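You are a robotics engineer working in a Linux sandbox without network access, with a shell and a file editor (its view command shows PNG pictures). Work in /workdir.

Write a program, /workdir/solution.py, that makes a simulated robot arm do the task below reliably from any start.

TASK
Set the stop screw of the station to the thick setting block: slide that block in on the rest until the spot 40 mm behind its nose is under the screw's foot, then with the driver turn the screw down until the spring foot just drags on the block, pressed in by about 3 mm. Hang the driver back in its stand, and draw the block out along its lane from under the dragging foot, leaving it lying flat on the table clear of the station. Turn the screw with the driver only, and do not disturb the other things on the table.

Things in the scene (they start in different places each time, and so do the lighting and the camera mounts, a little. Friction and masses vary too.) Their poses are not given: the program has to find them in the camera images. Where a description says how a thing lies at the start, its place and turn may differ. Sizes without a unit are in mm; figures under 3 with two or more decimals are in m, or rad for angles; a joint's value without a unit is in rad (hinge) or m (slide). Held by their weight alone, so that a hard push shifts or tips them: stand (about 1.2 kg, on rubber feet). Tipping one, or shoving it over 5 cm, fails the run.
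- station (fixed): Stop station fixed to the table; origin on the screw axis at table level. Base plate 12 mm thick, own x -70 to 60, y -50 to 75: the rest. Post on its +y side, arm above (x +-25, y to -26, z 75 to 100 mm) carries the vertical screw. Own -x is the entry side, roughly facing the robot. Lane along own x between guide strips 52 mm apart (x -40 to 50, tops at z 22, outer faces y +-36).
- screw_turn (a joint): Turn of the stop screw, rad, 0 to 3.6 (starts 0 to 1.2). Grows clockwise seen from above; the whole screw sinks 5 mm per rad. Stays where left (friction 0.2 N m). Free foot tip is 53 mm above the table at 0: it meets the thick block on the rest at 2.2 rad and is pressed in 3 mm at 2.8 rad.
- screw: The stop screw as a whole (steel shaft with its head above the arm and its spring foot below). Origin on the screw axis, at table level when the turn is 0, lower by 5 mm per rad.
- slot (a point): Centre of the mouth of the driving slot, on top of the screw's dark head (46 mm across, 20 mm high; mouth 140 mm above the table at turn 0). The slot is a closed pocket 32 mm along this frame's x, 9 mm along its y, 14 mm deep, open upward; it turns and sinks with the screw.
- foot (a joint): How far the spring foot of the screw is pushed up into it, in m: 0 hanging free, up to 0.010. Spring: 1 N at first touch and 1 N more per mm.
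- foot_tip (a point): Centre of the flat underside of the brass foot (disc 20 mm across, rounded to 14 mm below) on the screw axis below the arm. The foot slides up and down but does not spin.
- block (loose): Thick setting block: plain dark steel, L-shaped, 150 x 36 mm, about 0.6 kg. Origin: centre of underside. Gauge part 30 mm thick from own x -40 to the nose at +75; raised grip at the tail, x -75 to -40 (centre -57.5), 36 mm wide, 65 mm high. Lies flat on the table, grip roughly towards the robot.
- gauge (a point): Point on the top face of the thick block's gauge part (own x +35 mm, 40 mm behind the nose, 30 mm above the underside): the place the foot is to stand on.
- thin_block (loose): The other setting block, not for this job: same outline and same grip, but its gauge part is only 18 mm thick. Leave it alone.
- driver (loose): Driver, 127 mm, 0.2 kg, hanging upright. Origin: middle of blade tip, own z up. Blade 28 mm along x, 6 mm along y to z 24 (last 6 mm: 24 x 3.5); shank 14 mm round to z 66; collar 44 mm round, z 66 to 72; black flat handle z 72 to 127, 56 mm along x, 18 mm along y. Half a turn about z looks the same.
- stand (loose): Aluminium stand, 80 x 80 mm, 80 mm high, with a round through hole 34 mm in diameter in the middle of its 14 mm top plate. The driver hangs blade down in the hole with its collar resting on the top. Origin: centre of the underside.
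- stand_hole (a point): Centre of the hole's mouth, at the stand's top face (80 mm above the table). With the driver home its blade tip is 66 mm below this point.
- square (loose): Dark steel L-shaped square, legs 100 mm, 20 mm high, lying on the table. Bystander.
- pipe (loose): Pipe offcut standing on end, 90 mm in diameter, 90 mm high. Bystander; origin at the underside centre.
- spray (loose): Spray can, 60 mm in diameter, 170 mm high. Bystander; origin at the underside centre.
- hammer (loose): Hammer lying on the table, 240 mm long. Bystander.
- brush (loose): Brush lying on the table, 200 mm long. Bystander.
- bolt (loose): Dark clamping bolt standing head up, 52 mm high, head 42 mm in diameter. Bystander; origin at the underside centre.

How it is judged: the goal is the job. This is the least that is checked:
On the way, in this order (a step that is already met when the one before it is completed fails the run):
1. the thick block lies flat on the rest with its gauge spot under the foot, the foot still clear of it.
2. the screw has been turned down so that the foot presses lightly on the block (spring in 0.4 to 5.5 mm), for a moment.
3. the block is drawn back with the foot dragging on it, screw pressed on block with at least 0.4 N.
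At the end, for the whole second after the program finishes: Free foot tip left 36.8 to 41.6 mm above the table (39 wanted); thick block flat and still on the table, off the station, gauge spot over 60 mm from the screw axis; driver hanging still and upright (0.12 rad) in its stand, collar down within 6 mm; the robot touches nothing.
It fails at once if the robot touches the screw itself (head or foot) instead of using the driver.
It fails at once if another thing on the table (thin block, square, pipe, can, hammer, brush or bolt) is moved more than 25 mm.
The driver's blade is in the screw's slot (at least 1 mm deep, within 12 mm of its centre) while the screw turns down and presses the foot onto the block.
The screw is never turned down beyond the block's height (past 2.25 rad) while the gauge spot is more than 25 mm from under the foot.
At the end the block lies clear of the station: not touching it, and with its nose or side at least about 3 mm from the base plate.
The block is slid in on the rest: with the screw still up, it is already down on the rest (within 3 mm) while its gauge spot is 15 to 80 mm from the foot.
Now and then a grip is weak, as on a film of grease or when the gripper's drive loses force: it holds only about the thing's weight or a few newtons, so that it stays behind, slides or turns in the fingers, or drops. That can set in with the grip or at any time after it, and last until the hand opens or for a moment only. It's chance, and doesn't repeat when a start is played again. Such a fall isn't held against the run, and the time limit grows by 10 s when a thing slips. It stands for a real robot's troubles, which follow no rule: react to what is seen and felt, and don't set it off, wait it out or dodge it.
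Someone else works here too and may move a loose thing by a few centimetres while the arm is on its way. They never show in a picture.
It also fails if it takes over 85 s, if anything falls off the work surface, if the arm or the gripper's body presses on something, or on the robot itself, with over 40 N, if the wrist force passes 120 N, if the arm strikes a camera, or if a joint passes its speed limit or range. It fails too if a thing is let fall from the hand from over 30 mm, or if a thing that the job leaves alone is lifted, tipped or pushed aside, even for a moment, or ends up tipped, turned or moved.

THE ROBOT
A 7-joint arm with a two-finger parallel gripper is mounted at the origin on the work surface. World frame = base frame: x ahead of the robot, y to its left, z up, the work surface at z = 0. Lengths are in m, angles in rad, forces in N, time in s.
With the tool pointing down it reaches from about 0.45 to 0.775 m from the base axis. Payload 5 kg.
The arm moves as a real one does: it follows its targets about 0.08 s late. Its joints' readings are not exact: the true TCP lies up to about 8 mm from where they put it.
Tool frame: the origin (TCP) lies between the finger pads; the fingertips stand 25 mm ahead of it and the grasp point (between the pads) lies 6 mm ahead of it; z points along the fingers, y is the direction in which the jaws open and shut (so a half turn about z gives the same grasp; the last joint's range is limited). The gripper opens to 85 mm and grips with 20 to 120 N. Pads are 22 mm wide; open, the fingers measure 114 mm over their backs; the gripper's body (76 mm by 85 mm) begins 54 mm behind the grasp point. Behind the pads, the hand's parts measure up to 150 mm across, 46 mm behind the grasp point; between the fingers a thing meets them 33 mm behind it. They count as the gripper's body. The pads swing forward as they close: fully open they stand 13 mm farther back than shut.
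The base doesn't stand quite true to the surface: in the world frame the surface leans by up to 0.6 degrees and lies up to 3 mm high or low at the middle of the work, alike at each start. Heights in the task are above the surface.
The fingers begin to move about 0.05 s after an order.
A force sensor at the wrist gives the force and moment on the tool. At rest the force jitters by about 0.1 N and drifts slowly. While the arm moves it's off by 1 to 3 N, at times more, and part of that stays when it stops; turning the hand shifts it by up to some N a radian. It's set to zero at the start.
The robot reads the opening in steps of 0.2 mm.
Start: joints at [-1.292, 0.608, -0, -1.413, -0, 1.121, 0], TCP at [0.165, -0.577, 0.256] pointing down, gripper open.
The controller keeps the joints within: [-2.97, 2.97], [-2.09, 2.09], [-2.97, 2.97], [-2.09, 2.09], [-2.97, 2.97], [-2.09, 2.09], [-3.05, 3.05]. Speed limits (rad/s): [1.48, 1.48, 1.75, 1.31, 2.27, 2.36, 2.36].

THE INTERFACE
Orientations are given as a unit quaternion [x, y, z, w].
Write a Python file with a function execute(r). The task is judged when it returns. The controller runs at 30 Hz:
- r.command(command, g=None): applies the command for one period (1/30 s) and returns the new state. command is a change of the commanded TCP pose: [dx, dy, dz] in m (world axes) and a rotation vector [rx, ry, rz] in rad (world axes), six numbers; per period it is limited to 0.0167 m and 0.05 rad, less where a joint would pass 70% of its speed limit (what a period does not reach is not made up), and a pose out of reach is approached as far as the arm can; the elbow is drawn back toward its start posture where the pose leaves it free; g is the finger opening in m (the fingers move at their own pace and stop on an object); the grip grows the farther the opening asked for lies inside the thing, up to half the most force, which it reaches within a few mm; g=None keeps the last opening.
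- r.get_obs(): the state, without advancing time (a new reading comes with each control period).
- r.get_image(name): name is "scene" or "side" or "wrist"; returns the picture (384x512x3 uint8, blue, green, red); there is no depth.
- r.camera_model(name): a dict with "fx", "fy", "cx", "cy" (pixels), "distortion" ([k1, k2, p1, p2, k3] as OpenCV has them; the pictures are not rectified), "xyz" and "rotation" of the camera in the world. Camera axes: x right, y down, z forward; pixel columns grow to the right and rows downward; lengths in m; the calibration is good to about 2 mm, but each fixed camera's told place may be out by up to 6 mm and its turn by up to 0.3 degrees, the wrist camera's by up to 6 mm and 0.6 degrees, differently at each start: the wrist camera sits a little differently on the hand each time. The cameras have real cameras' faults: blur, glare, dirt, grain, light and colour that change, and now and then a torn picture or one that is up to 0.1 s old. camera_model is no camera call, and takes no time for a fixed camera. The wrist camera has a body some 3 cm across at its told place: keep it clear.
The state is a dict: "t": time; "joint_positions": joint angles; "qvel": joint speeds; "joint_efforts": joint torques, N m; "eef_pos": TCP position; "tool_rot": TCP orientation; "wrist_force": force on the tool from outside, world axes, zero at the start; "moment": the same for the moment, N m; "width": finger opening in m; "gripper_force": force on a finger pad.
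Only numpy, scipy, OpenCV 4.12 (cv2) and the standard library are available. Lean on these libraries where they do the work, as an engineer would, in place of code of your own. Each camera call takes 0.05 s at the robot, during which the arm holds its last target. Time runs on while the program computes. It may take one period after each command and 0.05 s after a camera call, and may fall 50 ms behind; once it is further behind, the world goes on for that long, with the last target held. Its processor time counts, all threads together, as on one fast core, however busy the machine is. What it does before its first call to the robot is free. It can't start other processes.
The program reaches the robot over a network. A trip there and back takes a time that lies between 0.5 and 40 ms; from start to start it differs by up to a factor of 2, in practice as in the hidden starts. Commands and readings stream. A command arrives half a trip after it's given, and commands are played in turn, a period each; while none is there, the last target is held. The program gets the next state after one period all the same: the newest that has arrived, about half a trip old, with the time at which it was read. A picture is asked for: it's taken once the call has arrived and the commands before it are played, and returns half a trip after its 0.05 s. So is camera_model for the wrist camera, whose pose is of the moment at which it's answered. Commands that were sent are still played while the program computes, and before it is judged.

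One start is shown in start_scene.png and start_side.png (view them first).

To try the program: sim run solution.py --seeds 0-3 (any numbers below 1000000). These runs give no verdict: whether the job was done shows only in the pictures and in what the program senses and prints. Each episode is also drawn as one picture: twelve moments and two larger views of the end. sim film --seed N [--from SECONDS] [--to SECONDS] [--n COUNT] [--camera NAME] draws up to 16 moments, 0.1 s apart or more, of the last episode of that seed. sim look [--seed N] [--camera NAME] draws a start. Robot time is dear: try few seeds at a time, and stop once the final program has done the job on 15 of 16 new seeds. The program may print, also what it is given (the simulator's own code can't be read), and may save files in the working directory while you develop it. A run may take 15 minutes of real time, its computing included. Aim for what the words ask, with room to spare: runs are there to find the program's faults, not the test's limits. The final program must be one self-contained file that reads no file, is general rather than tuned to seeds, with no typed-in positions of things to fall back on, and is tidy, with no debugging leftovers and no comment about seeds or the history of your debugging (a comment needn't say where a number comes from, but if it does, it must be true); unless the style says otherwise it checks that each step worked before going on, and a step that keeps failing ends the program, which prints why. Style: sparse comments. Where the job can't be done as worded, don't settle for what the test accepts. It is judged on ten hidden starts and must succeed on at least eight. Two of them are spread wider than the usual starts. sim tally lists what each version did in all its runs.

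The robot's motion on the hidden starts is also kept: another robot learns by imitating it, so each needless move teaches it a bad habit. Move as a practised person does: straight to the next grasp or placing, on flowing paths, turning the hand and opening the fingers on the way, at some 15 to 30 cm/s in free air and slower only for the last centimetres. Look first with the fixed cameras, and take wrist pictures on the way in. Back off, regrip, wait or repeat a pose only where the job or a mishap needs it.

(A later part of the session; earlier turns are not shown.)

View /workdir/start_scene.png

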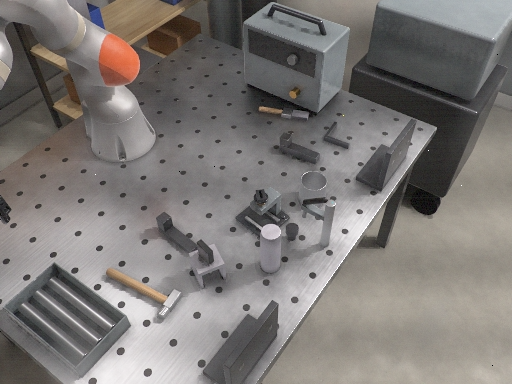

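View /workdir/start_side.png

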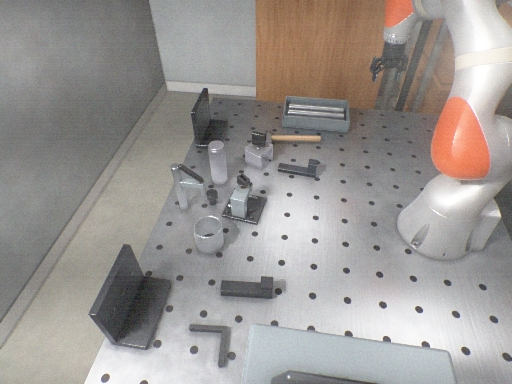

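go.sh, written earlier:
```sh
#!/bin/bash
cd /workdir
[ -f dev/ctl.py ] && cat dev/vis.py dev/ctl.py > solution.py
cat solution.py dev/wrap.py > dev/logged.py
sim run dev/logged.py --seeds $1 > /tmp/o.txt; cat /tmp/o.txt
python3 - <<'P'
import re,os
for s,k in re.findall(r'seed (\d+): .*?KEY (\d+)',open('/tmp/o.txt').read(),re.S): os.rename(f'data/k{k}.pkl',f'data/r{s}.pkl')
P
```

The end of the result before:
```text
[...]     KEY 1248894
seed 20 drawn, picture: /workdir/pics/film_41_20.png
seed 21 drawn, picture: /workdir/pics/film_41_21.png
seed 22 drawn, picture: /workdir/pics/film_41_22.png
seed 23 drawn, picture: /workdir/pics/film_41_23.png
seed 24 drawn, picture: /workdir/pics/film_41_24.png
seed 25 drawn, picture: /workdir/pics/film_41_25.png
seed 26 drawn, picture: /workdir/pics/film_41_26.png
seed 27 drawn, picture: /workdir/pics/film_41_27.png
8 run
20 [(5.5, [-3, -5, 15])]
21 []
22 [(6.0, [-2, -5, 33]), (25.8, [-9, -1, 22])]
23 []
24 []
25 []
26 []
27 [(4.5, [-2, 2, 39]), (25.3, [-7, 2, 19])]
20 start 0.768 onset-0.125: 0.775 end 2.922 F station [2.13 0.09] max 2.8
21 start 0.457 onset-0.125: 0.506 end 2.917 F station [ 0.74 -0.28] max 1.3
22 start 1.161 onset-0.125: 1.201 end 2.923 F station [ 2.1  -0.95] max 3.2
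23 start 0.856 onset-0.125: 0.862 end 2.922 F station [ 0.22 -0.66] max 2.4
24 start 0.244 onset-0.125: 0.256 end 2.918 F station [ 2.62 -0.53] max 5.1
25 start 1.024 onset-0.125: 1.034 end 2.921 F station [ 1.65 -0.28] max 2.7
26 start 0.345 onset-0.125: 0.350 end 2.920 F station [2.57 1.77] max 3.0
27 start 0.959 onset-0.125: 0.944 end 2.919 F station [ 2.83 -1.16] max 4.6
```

```bash
cd /workdir && cat -n solution.py | sed -n 1,480p
```

```bash
cd /workdir && cat -n solution.py | sed -n 481,1100p
```

```bash
cd /workdir/dev && cat go.sh wrap.py t9.py t10.py pk.py; ls data; sim tally
```

```text
     1	"""Sets the station's stop screw to the thick setting block.
     2	
     3	Everything is measured in the table's frame: each picture is placed on the table's grid of holes, things are found
     4	by fitting their edges, and the wrist pictures calibrate the arm as it goes.
     5	"""
     6	import cv2
     7	import numpy as np
     8	from numpy.linalg import inv, norm
     9	from scipy.ndimage import convolve1d
    10	from scipy.optimize import least_squares
    11	from scipy.spatial.transform import Rotation as Rot
    12	
    13	MM = 1e-3
    14	
    15	
    16	class Mishap(Exception):
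    17	    """A step did not work out and may be tried again."""
    18	
    19	
    20	class GiveUp(Exception):
    21	    """The job cannot go on."""
    22	
    23	
    24	# ---------------------------------------------------------------- poses
    25	
    26	def pose(p=(0, 0, 0), rotvec=(0, 0, 0)):
    27	    T = np.eye(4)
    28	    T[:3, :3] = cv2.Rodrigues(np.array(rotvec, float))[0]
    29	    T[:3, 3] = p
    30	    return T
    31	
    32	
    33	def flat(x, y, yaw, z=0.0):
    34	    return pose((x, y, z), (0, 0, yaw))
    35	
    36	
    37	def pitched(angle, x=0.0, z=0.0):
    38	    """A turn about the y axis through (x, z); positive takes +x downward."""
    39	    return pose((x, 0, z), (0, angle, 0)) @ pose((-x, 0, -z))
    40	
    41	
    42	def twist(v):
    43	    return pose(v[:3], v[3:6])
    44	
    45	
    46	def untwist(T):
    47	    return np.r_[T[:3, 3], Rot.from_matrix(T[:3, :3]).as_rotvec()]
    48	
    49	
    50	def adjoint(T):
    51	    """Twists in T's outer frame, as rows, times this give the same motions in its inner frame."""
    52	    R = T[:3, :3]
    53	    return np.block([[R, np.zeros((3, 3))], [np.cross(np.eye(3), T[:3, 3]) @ R, R]])
    54	
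    55	
    56	def from_quat(p, quat):
    57	    return pose(p, Rot.from_quat(quat).as_rotvec())
    58	
    59	
    60	def apply(T, P):
    61	    return np.asarray(P) @ T[:3, :3].T + T[:3, 3]
    62	
    63	
    64	def yaw_of(T):
    65	    return np.arctan2(T[1, 0], T[0, 0])
    66	
    67	
    68	def azimuth(T):
    69	    return np.arctan2(T[1, 3], T[0, 3])
    70	
    71	
    72	def wrap(a, period=2 * np.pi):
    73	    return (a + period / 2) % period - period / 2
    74	
    75	
    76	# ---------------------------------------------------------------- shapes
    77	
    78	class Shape:
    79	    """Boxes (x0, x1, y0, y1, z0, z1) and level rings (radius, z), in mm, cut into short pieces of edge.
    80	
    81	    Hiders are boxes that block the view but show no edges of their own.
    82	    """
    83	
    84	    def __init__(self, boxes=(), rings=(), hiders=(), step=10):
    85	        b = np.array([*boxes, *hiders], float) * MM
    86	        self.lo, self.hi = b[:, ::2], b[:, 1::2]
    87	        pieces = {}
    88	        for lo, hi in zip(self.lo[:len(boxes)], self.hi):
    89	            for a in range(3):
    90	                u, w = (a + 1) % 3, (a + 2) % 3
    91	                n = max(1, round((hi[a] - lo[a]) / (step * MM)))
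    92	                for k, i, j in np.ndindex(n, 2, 2):
    93	                    p, span, around = np.zeros(3), np.zeros(3), np.zeros((4, 1, 3))
    94	                    span[a] = (hi[a] - lo[a]) / n
    95	                    p[[a, u, w]] = lo[a] + (k + 0.5) * span[a], (lo, hi)[i][u], (lo, hi)[j][w]
    96	                    around[:, 0, [u, w]] = np.array([(1, 1), (1, -1), (-1, 1), (-1, -1)]) * 1e-5
    97	                    if ((p + around > self.lo) & (p + around < self.hi)).all(2).any(1).sum() in (1, 3):
    98	                        pieces[tuple(p.round(5))] = span
    99	        for radius, z in np.reshape(rings, (-1, 2)) * MM:
   100	            for c, s in zip(np.cos(np.arange(20) * np.pi / 10), np.sin(np.arange(20) * np.pi / 10)):
   101	                pieces[radius * c, radius * s, z] = np.array([-s, c, 0]) * radius * np.pi / 10
   102	        self.points, self.spans = np.array(list(pieces)), np.array(list(pieces.values()))
   103	
   104	    def hides(self, points, eye):
   105	        ray = (eye - points)[:, None] + 1e-9
   106	        t0 = (self.lo + 2e-4 - points[:, None]) / ray
   107	        t1 = (self.hi - 2e-4 - points[:, None]) / ray
   108	        near, far = np.minimum(t0, t1).max(2), np.maximum(t0, t1).min(2)
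   109	        return ((near < far) & (far > 0) & (near < 1)).any(1)
   110	
   111	
   112	def block_shape(thickness):
   113	    return Shape([(-40, 74.5, -17.5, 17.5, 0, thickness - 0.5), (-74.5, -40, -17.5, 17.5, 0, 64.5)])
   114	
   115	
   116	def hand_shape(opening):
   117	    y = opening / MM / 2
   118	    tip = 27 - y / 4
   119	    return Shape(hiders=[(-65, 65, -65, 65, -340, -200), (-45, 45, -45, 45, -200, -140),
   120	                         (-38, 38, -42, 42, -140, -82), (-20, 20, -45, 45, -82, -62),
   121	                         (-20, 20, y, y + 38, -100, -24), (-20, 20, -y - 38, -y, -100, -24),
   122	                         (-12, 12, y, y + 16, -30, tip), (-12, 12, -y - 16, -y, -30, tip)])
   123	
   124	
   125	# The blocks and the handle are drawn a little small, as their rounded edges make them look.
   126	THICK, THIN = block_shape(30), block_shape(18)
   127	STATION = Shape([(-70, 60, -50, 75, 0, 12), (-40, 50, 26, 36, 12, 22), (-40, 50, -36, -26, 12, 22),
   128	                 (-25, 25, 40, 70, 12, 75), (-25, 25, -26, 70, 75, 100)],
   129	                hiders=[(-21, 21, -21, 21, 100.5, 126), (-8, 8, -8, 8, 50, 74.5)])
   130	HEAD = Shape([(-21, 21, 4.5, 12.5, -14, 0), (-21, 21, -12.5, -4.5, -14, 0), (16, 21, -4.5, 4.5, -14, 0),
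   131	              (-21, -16, -4.5, 4.5, -14, 0)], [(23, -14)], [(-16, 16, -16, 16, -20, -14.1)], step=7)
   132	STAND = Shape([(-40, 40, -40, 40, 66, 80), (-40, 40, 30, 40, 0, 66), (-40, 40, -40, -30, 0, 66)])
   133	HANDLE = Shape([(-26.5, 26.5, -8.5, 8.5, 72, 125)], [(21.5, 72)], step=8)
   134	DRIVER = Shape([(-26.5, 26.5, -8.5, 8.5, 72, 125), (-6, 6, -6, 6, 24, 66), (-14, 14, -3, 3, 6, 24),
   135	                (-12, 12, -1.75, 1.75, 0, 6)], [(21.5, 72), (21.5, 66)],
   136	               [(-19, 19, -10, 10, 66.1, 71.5), (-10, 10, -19, 19, 66.1, 71.5), (-15, 15, -15, 15, 66.1, 71.5)], step=7)
   137	CAN = Shape(rings=[(30, 170), (30, 0)], hiders=[(-20, 20, -20, 20, 0, 169)])
   138	GRID, HOLE_RADIUS = 0.100, 0.010       # the table's holes
   139	PAD_TIP = 11 * MM                      # how far the open pads reach ahead of the TCP
   140	
   141	
   142	# ---------------------------------------------------------------- seeing
   143	
   144	class View:
   145	    """An undistorted picture with the pose T of its camera."""
   146	
   147	    def __init__(self, image, model, T):
   148	        self.K = np.array([[model['fx'], 0, model['cx']], [0, model['fy'], model['cy']], [0, 0, 1]])
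   149	        self.T, self.hiders = T, []
   150	        self.gray = cv2.cvtColor(np.float32(image), cv2.COLOR_BGR2GRAY)
   151	        if np.any(model['distortion']):
   152	            self.gray = cv2.undistort(self.gray, self.K, np.asarray(model['distortion'], float))
   153	        self.log = cv2.GaussianBlur(np.log(self.gray + 0.25 * self.gray.mean() + 2), (0, 0), 0.6)
   154	
   155	    def project(self, P, T=None):
   156	        T = self.T if T is None else T
   157	        c = (P - T[:3, 3]) @ (T[:3, :3] @ self.K.T)
   158	        return c[..., :2] / np.maximum(c[..., 2:], 1e-3)
   159	
   160	    def inside(self, P, margin):
   161	        uv = self.project(P)
   162	        return ((uv > margin) & (uv < np.array(self.gray.shape[::-1]) - 1 - margin)).all(-1)
   163	
   164	    def sees(self, P, hiders):
   165	        seen = self.inside(P, 4)
   166	        for shape, T in [*self.hiders, *hiders]:
   167	            back = inv(T)
   168	            seen &= ~shape.hides(apply(back, P), apply(back, self.T[:3, 3]))
   169	        return seen
   170	
   171	    def plan(self, z, corner, size, res):
   172	        """The picture laid on the level z, as a map with x along its columns."""
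   173	        onto = np.array([[res, 0, corner[0]], [0, res, corner[1]], [0, 0, z], [0, 0, 1]])
   174	        return cv2.warpPerspective(self.log, self.K @ inv(self.T)[:3] @ onto, size,
   175	                                   flags=cv2.INTER_LINEAR | cv2.WARP_INVERSE_MAP, borderMode=cv2.BORDER_REPLICATE)
   176	
   177	
   178	def sample(image, uv):
   179	    return cv2.remap(image, np.float32(uv), None, cv2.INTER_LINEAR, borderMode=cv2.BORDER_REPLICATE)
   180	
   181	
   182	def slopes(image):
   183	    return cv2.Sobel(image, -1, 1, 0, scale=0.125), cv2.Sobel(image, -1, 0, 1, scale=0.125)
   184	
   185	
   186	def vertex(left, mid, right):
   187	    return 0.5 * (left - right) / np.minimum(left - 2 * mid + right, -1e-9)
   188	
   189	
   190	def find_holes(view, nodes, reach, res=0.002):
   191	    """The grid nodes with a hole seen within reach, and where on the table those holes appear."""
   192	    nodes, found = nodes[view.inside(nodes, 8)], []
   193	    half, k = round(0.016 / res), round(reach / res)
   194	    a = np.arange(-half - k, half + k + 1) * res
   195	    offsets = np.stack([*np.meshgrid(a, a), np.zeros((len(a), len(a)))], -1)
   196	    disc = np.float32(np.clip((norm(offsets[k:-k, k:-k], axis=2) - HOLE_RADIUS) / 0.003, -0.5, 0.5))
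   197	    for node in nodes:
   198	        match = cv2.matchTemplate(sample(view.gray, view.project(node + offsets)), disc, cv2.TM_CCOEFF_NORMED)
   199	        i, j = np.unravel_index(match.argmax(), match.shape)
   200	        if 0 < i < 2 * k and 0 < j < 2 * k and match[i, j] > 0.85:
   201	            shift = j - k + vertex(*match[i, j - 1:j + 2]), i - k + vertex(*match[i - 1:i + 2, j]), 0
   202	            found.append((node, node + np.array(shift) * res))
   203	    found = np.reshape(found, (-1, 2, 3))
   204	    return found[:, 0], found[:, 1]
   205	
   206	
   207	def locate(view, nodes, reach):
   208	    """Moves the view onto the grid of holes. Returns the holes that fit, or None for a spoilt picture."""
   209	    for within in (reach, 0.006):
   210	        holes, spots = find_holes(view, nodes, within)
   211	        if len(holes) < 5:
   212	            return None
   213	        uv, T = view.project(spots), view.T
   214	        fit = least_squares(lambda x: np.r_[(view.project(holes, T @ twist(x)) - uv).ravel(), x / 0.1], np.zeros(6),
   215	                            loss='cauchy', f_scale=0.5, max_nfev=12, ftol=1e-3)
   216	        view.T = T @ twist(fit.x)
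   217	    misfit = norm(fit.fun[:-6].reshape(-1, 2), axis=1)
   218	    return holes[misfit < 1.0] if np.percentile(misfit, 75) < 0.75 else None
   219	
   220	
   221	def find_pads(view, opening):
   222	    """How far the open pads stand from where a view placed in the tool's frame expects them, and how well they show."""
   223	    inner, outer, side = opening / 2, opening / 2 + 7.5 * MM, 10.5 * MM
   224	    outline = np.array([(side, outer, PAD_TIP - 8 * MM), (side, outer, PAD_TIP), (side, inner, PAD_TIP),
   225	                        (-side, inner, PAD_TIP), (-side, inner, PAD_TIP - 14 * MM)])
   226	    points, normals = [], []
   227	    for sign in (1, -1):
   228	        corners = outline * [1, sign, 1]
   229	        for a, b in zip(corners, corners[1:]):
   230	            run = view.project(b) - view.project(a)
   231	            points += list(a + np.linspace(0.15, 0.85, 6)[:, None] * (b - a))
   232	            normals += [sign * np.array([-run[1], run[0]]) / norm(run)] * 6
   233	    slope, shift = np.dstack(slopes(view.log)), np.zeros(3)
   234	    for step, n in ((MM, 9), (MM / 4, 4)):
   235	        tries = shift + np.mgrid[-n:n + 1, -n:n + 1, -n:n + 1].reshape(3, -1).T * step
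   236	        rise = (sample(slope, view.project(tries[:, None] + points)) * normals).sum(2)
   237	        score = (rise / (np.abs(rise) + 0.15)).mean(1)
   238	        shift = tries[score.argmax()]
   239	    return shift, score.max()
   240	
   241	
   242	def sweep(shape, views, centre, reach, yaws, stance=np.eye(4), res=0.004):
   243	    """Evidence for a shape's edges all over a region: the best score and yaw of each cell, and the cells' places."""
   244	    points, spans = apply(stance, shape.points), shape.spans @ stance[:3, :3].T
   245	    level = np.abs(spans[:, 2]) < 0.4 * norm(spans, axis=1)
   246	    own, points, angles = shape.points[level], points[level], np.arctan2(spans[level, 1], spans[level, 0]).round(2)
   247	    heights = np.round(points[:, 2] / 0.002) * 0.002
   248	    pad = int(norm(points[:, :2], axis=1).max() / res) + 2
   249	    n = np.round(np.broadcast_to(reach, 2) / res).astype(int)
   250	    w, h = (2 * n + 1).tolist()
   251	    total, count = np.zeros((len(yaws), h, w), np.float32), np.zeros(len(yaws), np.float32)
   252	    for view in views:
   253	        maps = {}
   254	        for height in np.unique(heights):
   255	            gx, gy = slopes(view.plan(height, centre - (n + pad) * res, (w + 2 * pad, h + 2 * pad), res))
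   256	            power = gx * gx + gy * gy + 0.05 ** 2
   257	            maps[height] = (gy * gy - gx * gx) / power, -2 * gx * gy / power
   258	        for i, yaw in enumerate(yaws):
   259	            T, along = flat(*centre, yaw), {}
   260	            shown = ~shape.hides(own, apply(inv(T @ stance), view.T[:3, 3]))
   261	            cells = np.round(points[shown] @ T[:2, :3].T / res).astype(int) + pad
   262	            for (cx, cy), height, angle in zip(cells.tolist(), heights[shown].tolist(), angles[shown].tolist()):
   263	                if (height, angle) not in along:
   264	                    a = 2 * (yaw + angle)
   265	                    along[height, angle] = cv2.addWeighted(maps[height][0], np.cos(a), maps[height][1], np.sin(a), 0)
   266	                total[i] += along[height, angle][cy:cy + h, cx:cx + w]
   267	            count[i] += shown.sum()
   268	    total /= count[:, None, None]
   269	    cells = np.stack(np.meshgrid(np.arange(w), np.arange(h)), -1)
   270	    return total.max(0), np.asarray(yaws)[total.argmax(0)], centre + (cells - n) * res
   271	
   272	
   273	def peaks(score, count):
   274	    tops = np.argwhere(score == cv2.dilate(score, np.ones((11, 11))))
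   275	    return [tuple(ij) for ij in tops[np.argsort(-score[tuple(tops.T)])[:count]]]
   276	
   277	
   278	def likely_poses(shape, views, centre, reach, yaws, count, stance=np.eye(4)):
   279	    score, yaw, cells = sweep(shape, views, centre, reach, yaws, stance)
   280	    return [flat(*cells[ij], yaw[ij]) @ stance for ij in peaks(score, count)]
   281	
   282	
   283	ACROSS = np.arange(-5.5, 5.51, 0.5)
   284	PLANAR, IN_JAWS = np.eye(6)[[0, 1, 5]], np.eye(6)[[0, 2, 4]]
   285	
   286	
   287	def edge_profiles(shape, T, view, hiders):
   288	    """For the pieces of edge in sight: their own points, their normals in the picture and the contrast across them."""
   289	    P, spans = apply(T, shape.points), shape.spans @ T[:3, :3].T
   290	    run = view.project(P + spans / 2) - view.project(P - spans / 2)
   291	    length = norm(run, axis=1)
   292	    use = view.sees(P, [(shape, T), *hiders]) & (length > 1.2)
   293	    normal = run[use, ::-1] * [1, -1] / length[use, None]
   294	    grid = (view.project(P[use])[:, None, None] + run[use, None, None] * np.linspace(-0.4, 0.4, 5)[:, None, None]
   295	            + normal[:, None, None] * ACROSS[:, None]).reshape(-1, len(ACROSS), 2)
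   296	    values = (sample(view.log, grid) if use.any() else grid[..., 0]).reshape(-1, 5, len(ACROSS)).mean(1)
   297	    return shape.points[use], normal, np.abs(values[:, 2:] - values[:, :-2])
   298	
   299	
   300	def fit_edges(shape, T, views, freedom=PLANAR, hiders=(), widths=(2.0, 1.2, 0.8)):
   301	    """Pulls a shape onto the edges in the views. Returns its pose and the share of its edges that were found."""
   302	    for width in widths:
   303	        nudged = [T @ twist(f * 1e-4) for f in freedom]
   304	        rows, gaps, weights = [], [], []
   305	        for view in views:
   306	            own, normal, contrast = edge_profiles(shape, T, view, hiders)
   307	            uv = view.project(apply(T, own))
   308	            rows.append(np.stack([((view.project(apply(N, own)) - uv) * normal).sum(1) / 1e-4 for N in nudged], 1))
   309	            left, mid, right = contrast[:, :-2], contrast[:, 1:-1], contrast[:, 2:]
   310	            gaps.append(ACROSS[2:-2] + 0.5 * np.clip(vertex(left, mid, right), -1, 1))
   311	            weights.append(((mid >= left) & (mid > right)) * mid ** 2 / (mid ** 2 + 0.04 ** 2)
   312	                           * (0.75 + 0.25 * mid / (mid.max(1, keepdims=True) + 1e-9)))
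   313	        J, gaps, weights = np.vstack(rows), np.vstack(gaps), np.vstack(weights)
   314	        if len(J) < 8:
   315	            return T, 0.0
   316	        x, each = np.zeros(len(freedom)), np.arange(len(J))
   317	        for _ in range(4):
   318	            support = weights * np.exp(-0.5 * ((gaps - (J @ x)[:, None]) / width) ** 2)
   319	            best = support.argmax(1)
   320	            w = support[each, best]
   321	            x = np.linalg.solve(J.T @ (J * w[:, None]) + 100 * np.eye(len(x)), J.T @ (w * gaps[each, best]))
   322	        T = T @ twist(x @ freedom)
   323	    return T, w.mean()
   324	
   325	
   326	def best_fit(shape, starts, views, freedom=PLANAR, hiders=()):
   327	    if len(starts) > 3:
   328	        rough = sorted((fit_edges(shape, T, views, freedom, hiders, (1.5,)) for T in starts), key=lambda f: -f[1])
   329	        starts = [T for T, _ in rough[:2]]
   330	    return max((fit_edges(shape, T, views, freedom, hiders) for T in starts), key=lambda f: f[1])
   331	
   332	
   333	# ---------------------------------------------------------------- the arm
   334	
   335	DT = 1 / 30
   336	SHOULDER, UPPER_ARM, FOREARM, HAND = 0.36, 0.42, 0.40, 0.2744
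   337	LINKS = [(SHOULDER, 2, 1), (0, 1, 1), (UPPER_ARM, 2, 1), (0, 1, -1), (FOREARM, 2, 1), (0, 1, 1), (HAND, 2, 1)]
   338	JOINT_SPEEDS = 0.6 * np.array([1.48, 1.48, 1.31, 2.36, 2.36])    # joints 1, 2, 4, 6 and 7
   339	FOLDED = 0.418          # least distance from shoulder to wrist, a little inside the elbow's limit
   340	FAST, BRISK, SLOW, CREEP = 0.28, 0.15, 0.06, 0.015
   341	UP, YAW = np.eye(5)[2], np.eye(5)[3]
   342	DOWNWARD = np.diag([1.0, -1, -1, 1])
   343	
   344	
   345	def forward(q):
   346	    T = np.eye(4)
   347	    for (length, axis, sign), angle in zip(LINKS, q):
   348	        T = T @ pose((0, 0, length), np.eye(3)[axis] * sign * angle)
   349	    return T @ np.diag([-1.0, -1, 1, 1])
   350	
   351	
   352	def hand_pose(place):
   353	    """A place is (x, y, z, yaw, lean): the hand points down, its wrist leaning toward the camera's side."""
   354	    x, y, z, yaw, lean = place
   355	    return flat(x, y, yaw, z) @ pitched(lean) @ DOWNWARD
   356	
   357	
   358	def hand_place(T, near_yaw):
   359	    yaw = near_yaw + wrap(np.arctan2(T[0, 1], -T[1, 1]) - near_yaw)
   360	    return np.r_[T[:3, 3], yaw, np.arctan2(-T[2, 0], -T[2, 2])]
   361	
   362	
   363	def footprint(T, x0, x1, y0, y1, top, margin):
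   364	    return inv(T), np.array([x0, y0]) * MM, np.array([x1, y1]) * MM, top * MM, margin * MM
   365	
   366	
   367	def needed_height(places, body, obstacles):
   368	    """The least TCP height at each place, for a body of discs (distance ahead, radius, depth below the TCP)."""
   369	    need = np.zeros(len(places))
   370	    heading = np.c_[np.cos(places[:, 3]), np.sin(places[:, 3]), need]
   371	    for ahead, radius, depth in body:
   372	        for back, lo, hi, top, margin in obstacles:
   373	            own = apply(back, places[:, :3] * [1, 1, 0] + ahead * heading)[:, :2]
   374	            near = norm(own - np.clip(own, lo, hi), axis=1) < radius + margin
   375	            need[near] = np.maximum(need[near], top + depth + 0.014)
   376	    return need
   377	
   378	
   379	class Calibration:
   380	    """Kalman filter over the base's pose on the table, the wrist camera's mount and the joints' offsets."""
   381	
   382	    def __init__(self, told_mount):
   383	        self.told_mount = told_mount
   384	        self.x = np.zeros(19)
   385	        self.P = np.diag(np.r_[0.01, 0.01, 0.003, [0.008] * 3, [0.004] * 3, [0.005] * 3, [0.004] * 7] ** 2)
   386	
   387	    def tool(self, q, x=None):
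   388	        x = self.x if x is None else x
   389	        return twist(x[:6]) @ forward(q + x[12:])
   390	
   391	    def mount(self, x=None):
   392	        x = self.x if x is None else x
   393	        return pose(x[6:9]) @ self.told_mount @ pose(rotvec=x[9:12])
   394	
   395	    def update(self, miss, noise):
   396	        """Takes in a measurement with the misfit miss(x), unless it is beyond belief."""
   397	        e = miss(self.x)
   398	        H = np.stack([(e - miss(self.x + d)) / 1e-5 for d in np.eye(19) * 1e-5], 1)
   399	        weight = inv(H @ self.P @ H.T + noise)
   400	        if e @ weight @ e > 40:
   401	            return False
   402	        gain = self.P @ H.T @ weight
   403	        self.x, self.P = self.x + gain @ e, self.P - gain @ H @ self.P
   404	        return True
   405	
   406	    def see_pads(self, shift):
   407	        middle = np.array([0, 0, PAD_TIP])
   408	        seen = apply(inv(self.told_mount), middle + shift)
   409	        return self.update(lambda x: apply(self.mount(x), seen) - middle, np.diag([0.6 * MM, 0.4 * MM, MM]) ** 2)
   410	
   411	    def see_holes(self, view, holes, q):
   412	        uv = view.project(holes)
   413	        J = np.stack([(view.project(holes, view.T @ twist(d)) - uv).ravel() / 1e-5 for d in np.eye(6) * 1e-5], 1)
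   414	        noise = inv(J.T @ J + np.eye(6)) * 0.35 ** 2 + np.diag([0.2 * MM] * 3 + [0.0004] * 3) ** 2
   415	        return self.update(lambda x: untwist(inv(self.tool(q, x) @ self.mount(x)) @ view.T), noise)
   416	
   417	
   418	class Arm:
   419	    """Plans and streams places of the hand, given in the table's frame."""
   420	
   421	    def __init__(self, r):
   422	        self.r, self.state = r, r.get_obs()
   423	        self.recent = [self.state] * 4
   424	        self.sent = from_quat(self.state['eef_pos'], self.state['tool_rot'])
   425	        self.lens = r.camera_model('wrist')
   426	        self.cal = Calibration(inv(self.sent) @ from_quat(self.lens['xyz'], self.lens['rotation']))
   427	        self.opening, self.place = None, hand_place(self.sent, 0)
   428	        self.rebase()
   429	
   430	    @property
   431	    def tool(self):
   432	        return self.cal.tool(self.state['joint_positions'])
   433	
   434	    @property
   435	    def force(self):
   436	        return np.mean([state['wrist_force'] for state in self.recent[-2:]], 0)
   437	
   438	    @property
   439	    def width(self):
   440	        return self.state['width']
   441	
   442	    def to_robot(self):
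   443	        return forward(self.state['joint_positions']) @ inv(self.tool)
   444	
   445	    def rebase(self):
   446	        """Restates the standing command in the table's frame, so that a new calibration causes no jump."""
   447	        T = inv(self.to_robot()) @ self.sent
   448	        self.place = hand_place(T, self.place[3])
   449	        self.roll = untwist(inv(hand_pose(self.place)) @ T)
   450	        self.shoulder = apply(T, (0, 0, -HAND)) - apply(self.sent, (0, 0, -HAND)) + (0, 0, SHOULDER)
   451	
   452	    def resync(self):
   453	        """At rest the command is where the hand is, unless a joint's limit has cut it short."""
   454	        now = from_quat(self.state['eef_pos'], self.state['tool_rot'])
   455	        gap = untwist(inv(now) @ self.sent)
   456	        if norm(gap[:3]) > 1.5 * MM or norm(gap[3:]) > 0.01:
   457	            self.sent = now
   458	        self.rebase()
   459	
   460	    def wrists(self, places):
   461	        """Where the wrist is from the shoulder, for each place."""
   462	        yaw, lean = places[:, 3], places[:, 4]
   463	        up = np.c_[np.sin(lean) * np.cos(yaw), np.sin(lean) * np.sin(yaw), np.cos(lean)]
   464	        return places[:, :3] + HAND * up - self.shoulder
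   465	
   466	    def rough_joints(self, places):
   467	        x, y, z = self.wrists(places).T
   468	        d, swing = np.minimum(norm([x, y, z], axis=0), 0.815), np.arctan2(y, x)
   469	        elbow = np.arccos((d ** 2 - UPPER_ARM ** 2 - FOREARM ** 2) / (2 * UPPER_ARM * FOREARM))
   470	        shoulder = np.arctan2(np.hypot(x, y), z) - np.arcsin(FOREARM * np.sin(elbow) / d)
   471	        return np.c_[swing, shoulder, elbow, places[:, 4] - shoulder - elbow, swing - places[:, 3]]
   472	
   473	    def reaches(self, *places):
   474	        return norm(self.wrists(np.array(places)), axis=1).min() >= FOLDED
   475	
   476	    def least_lean(self, places, most):
   477	        return next((lean for lean in np.arange(0, most, 0.01)
   478	                     if self.reaches(*[np.r_[place[:4], lean] for place in places])), most)
   479	
   480	    def within_reach(self, places):
```

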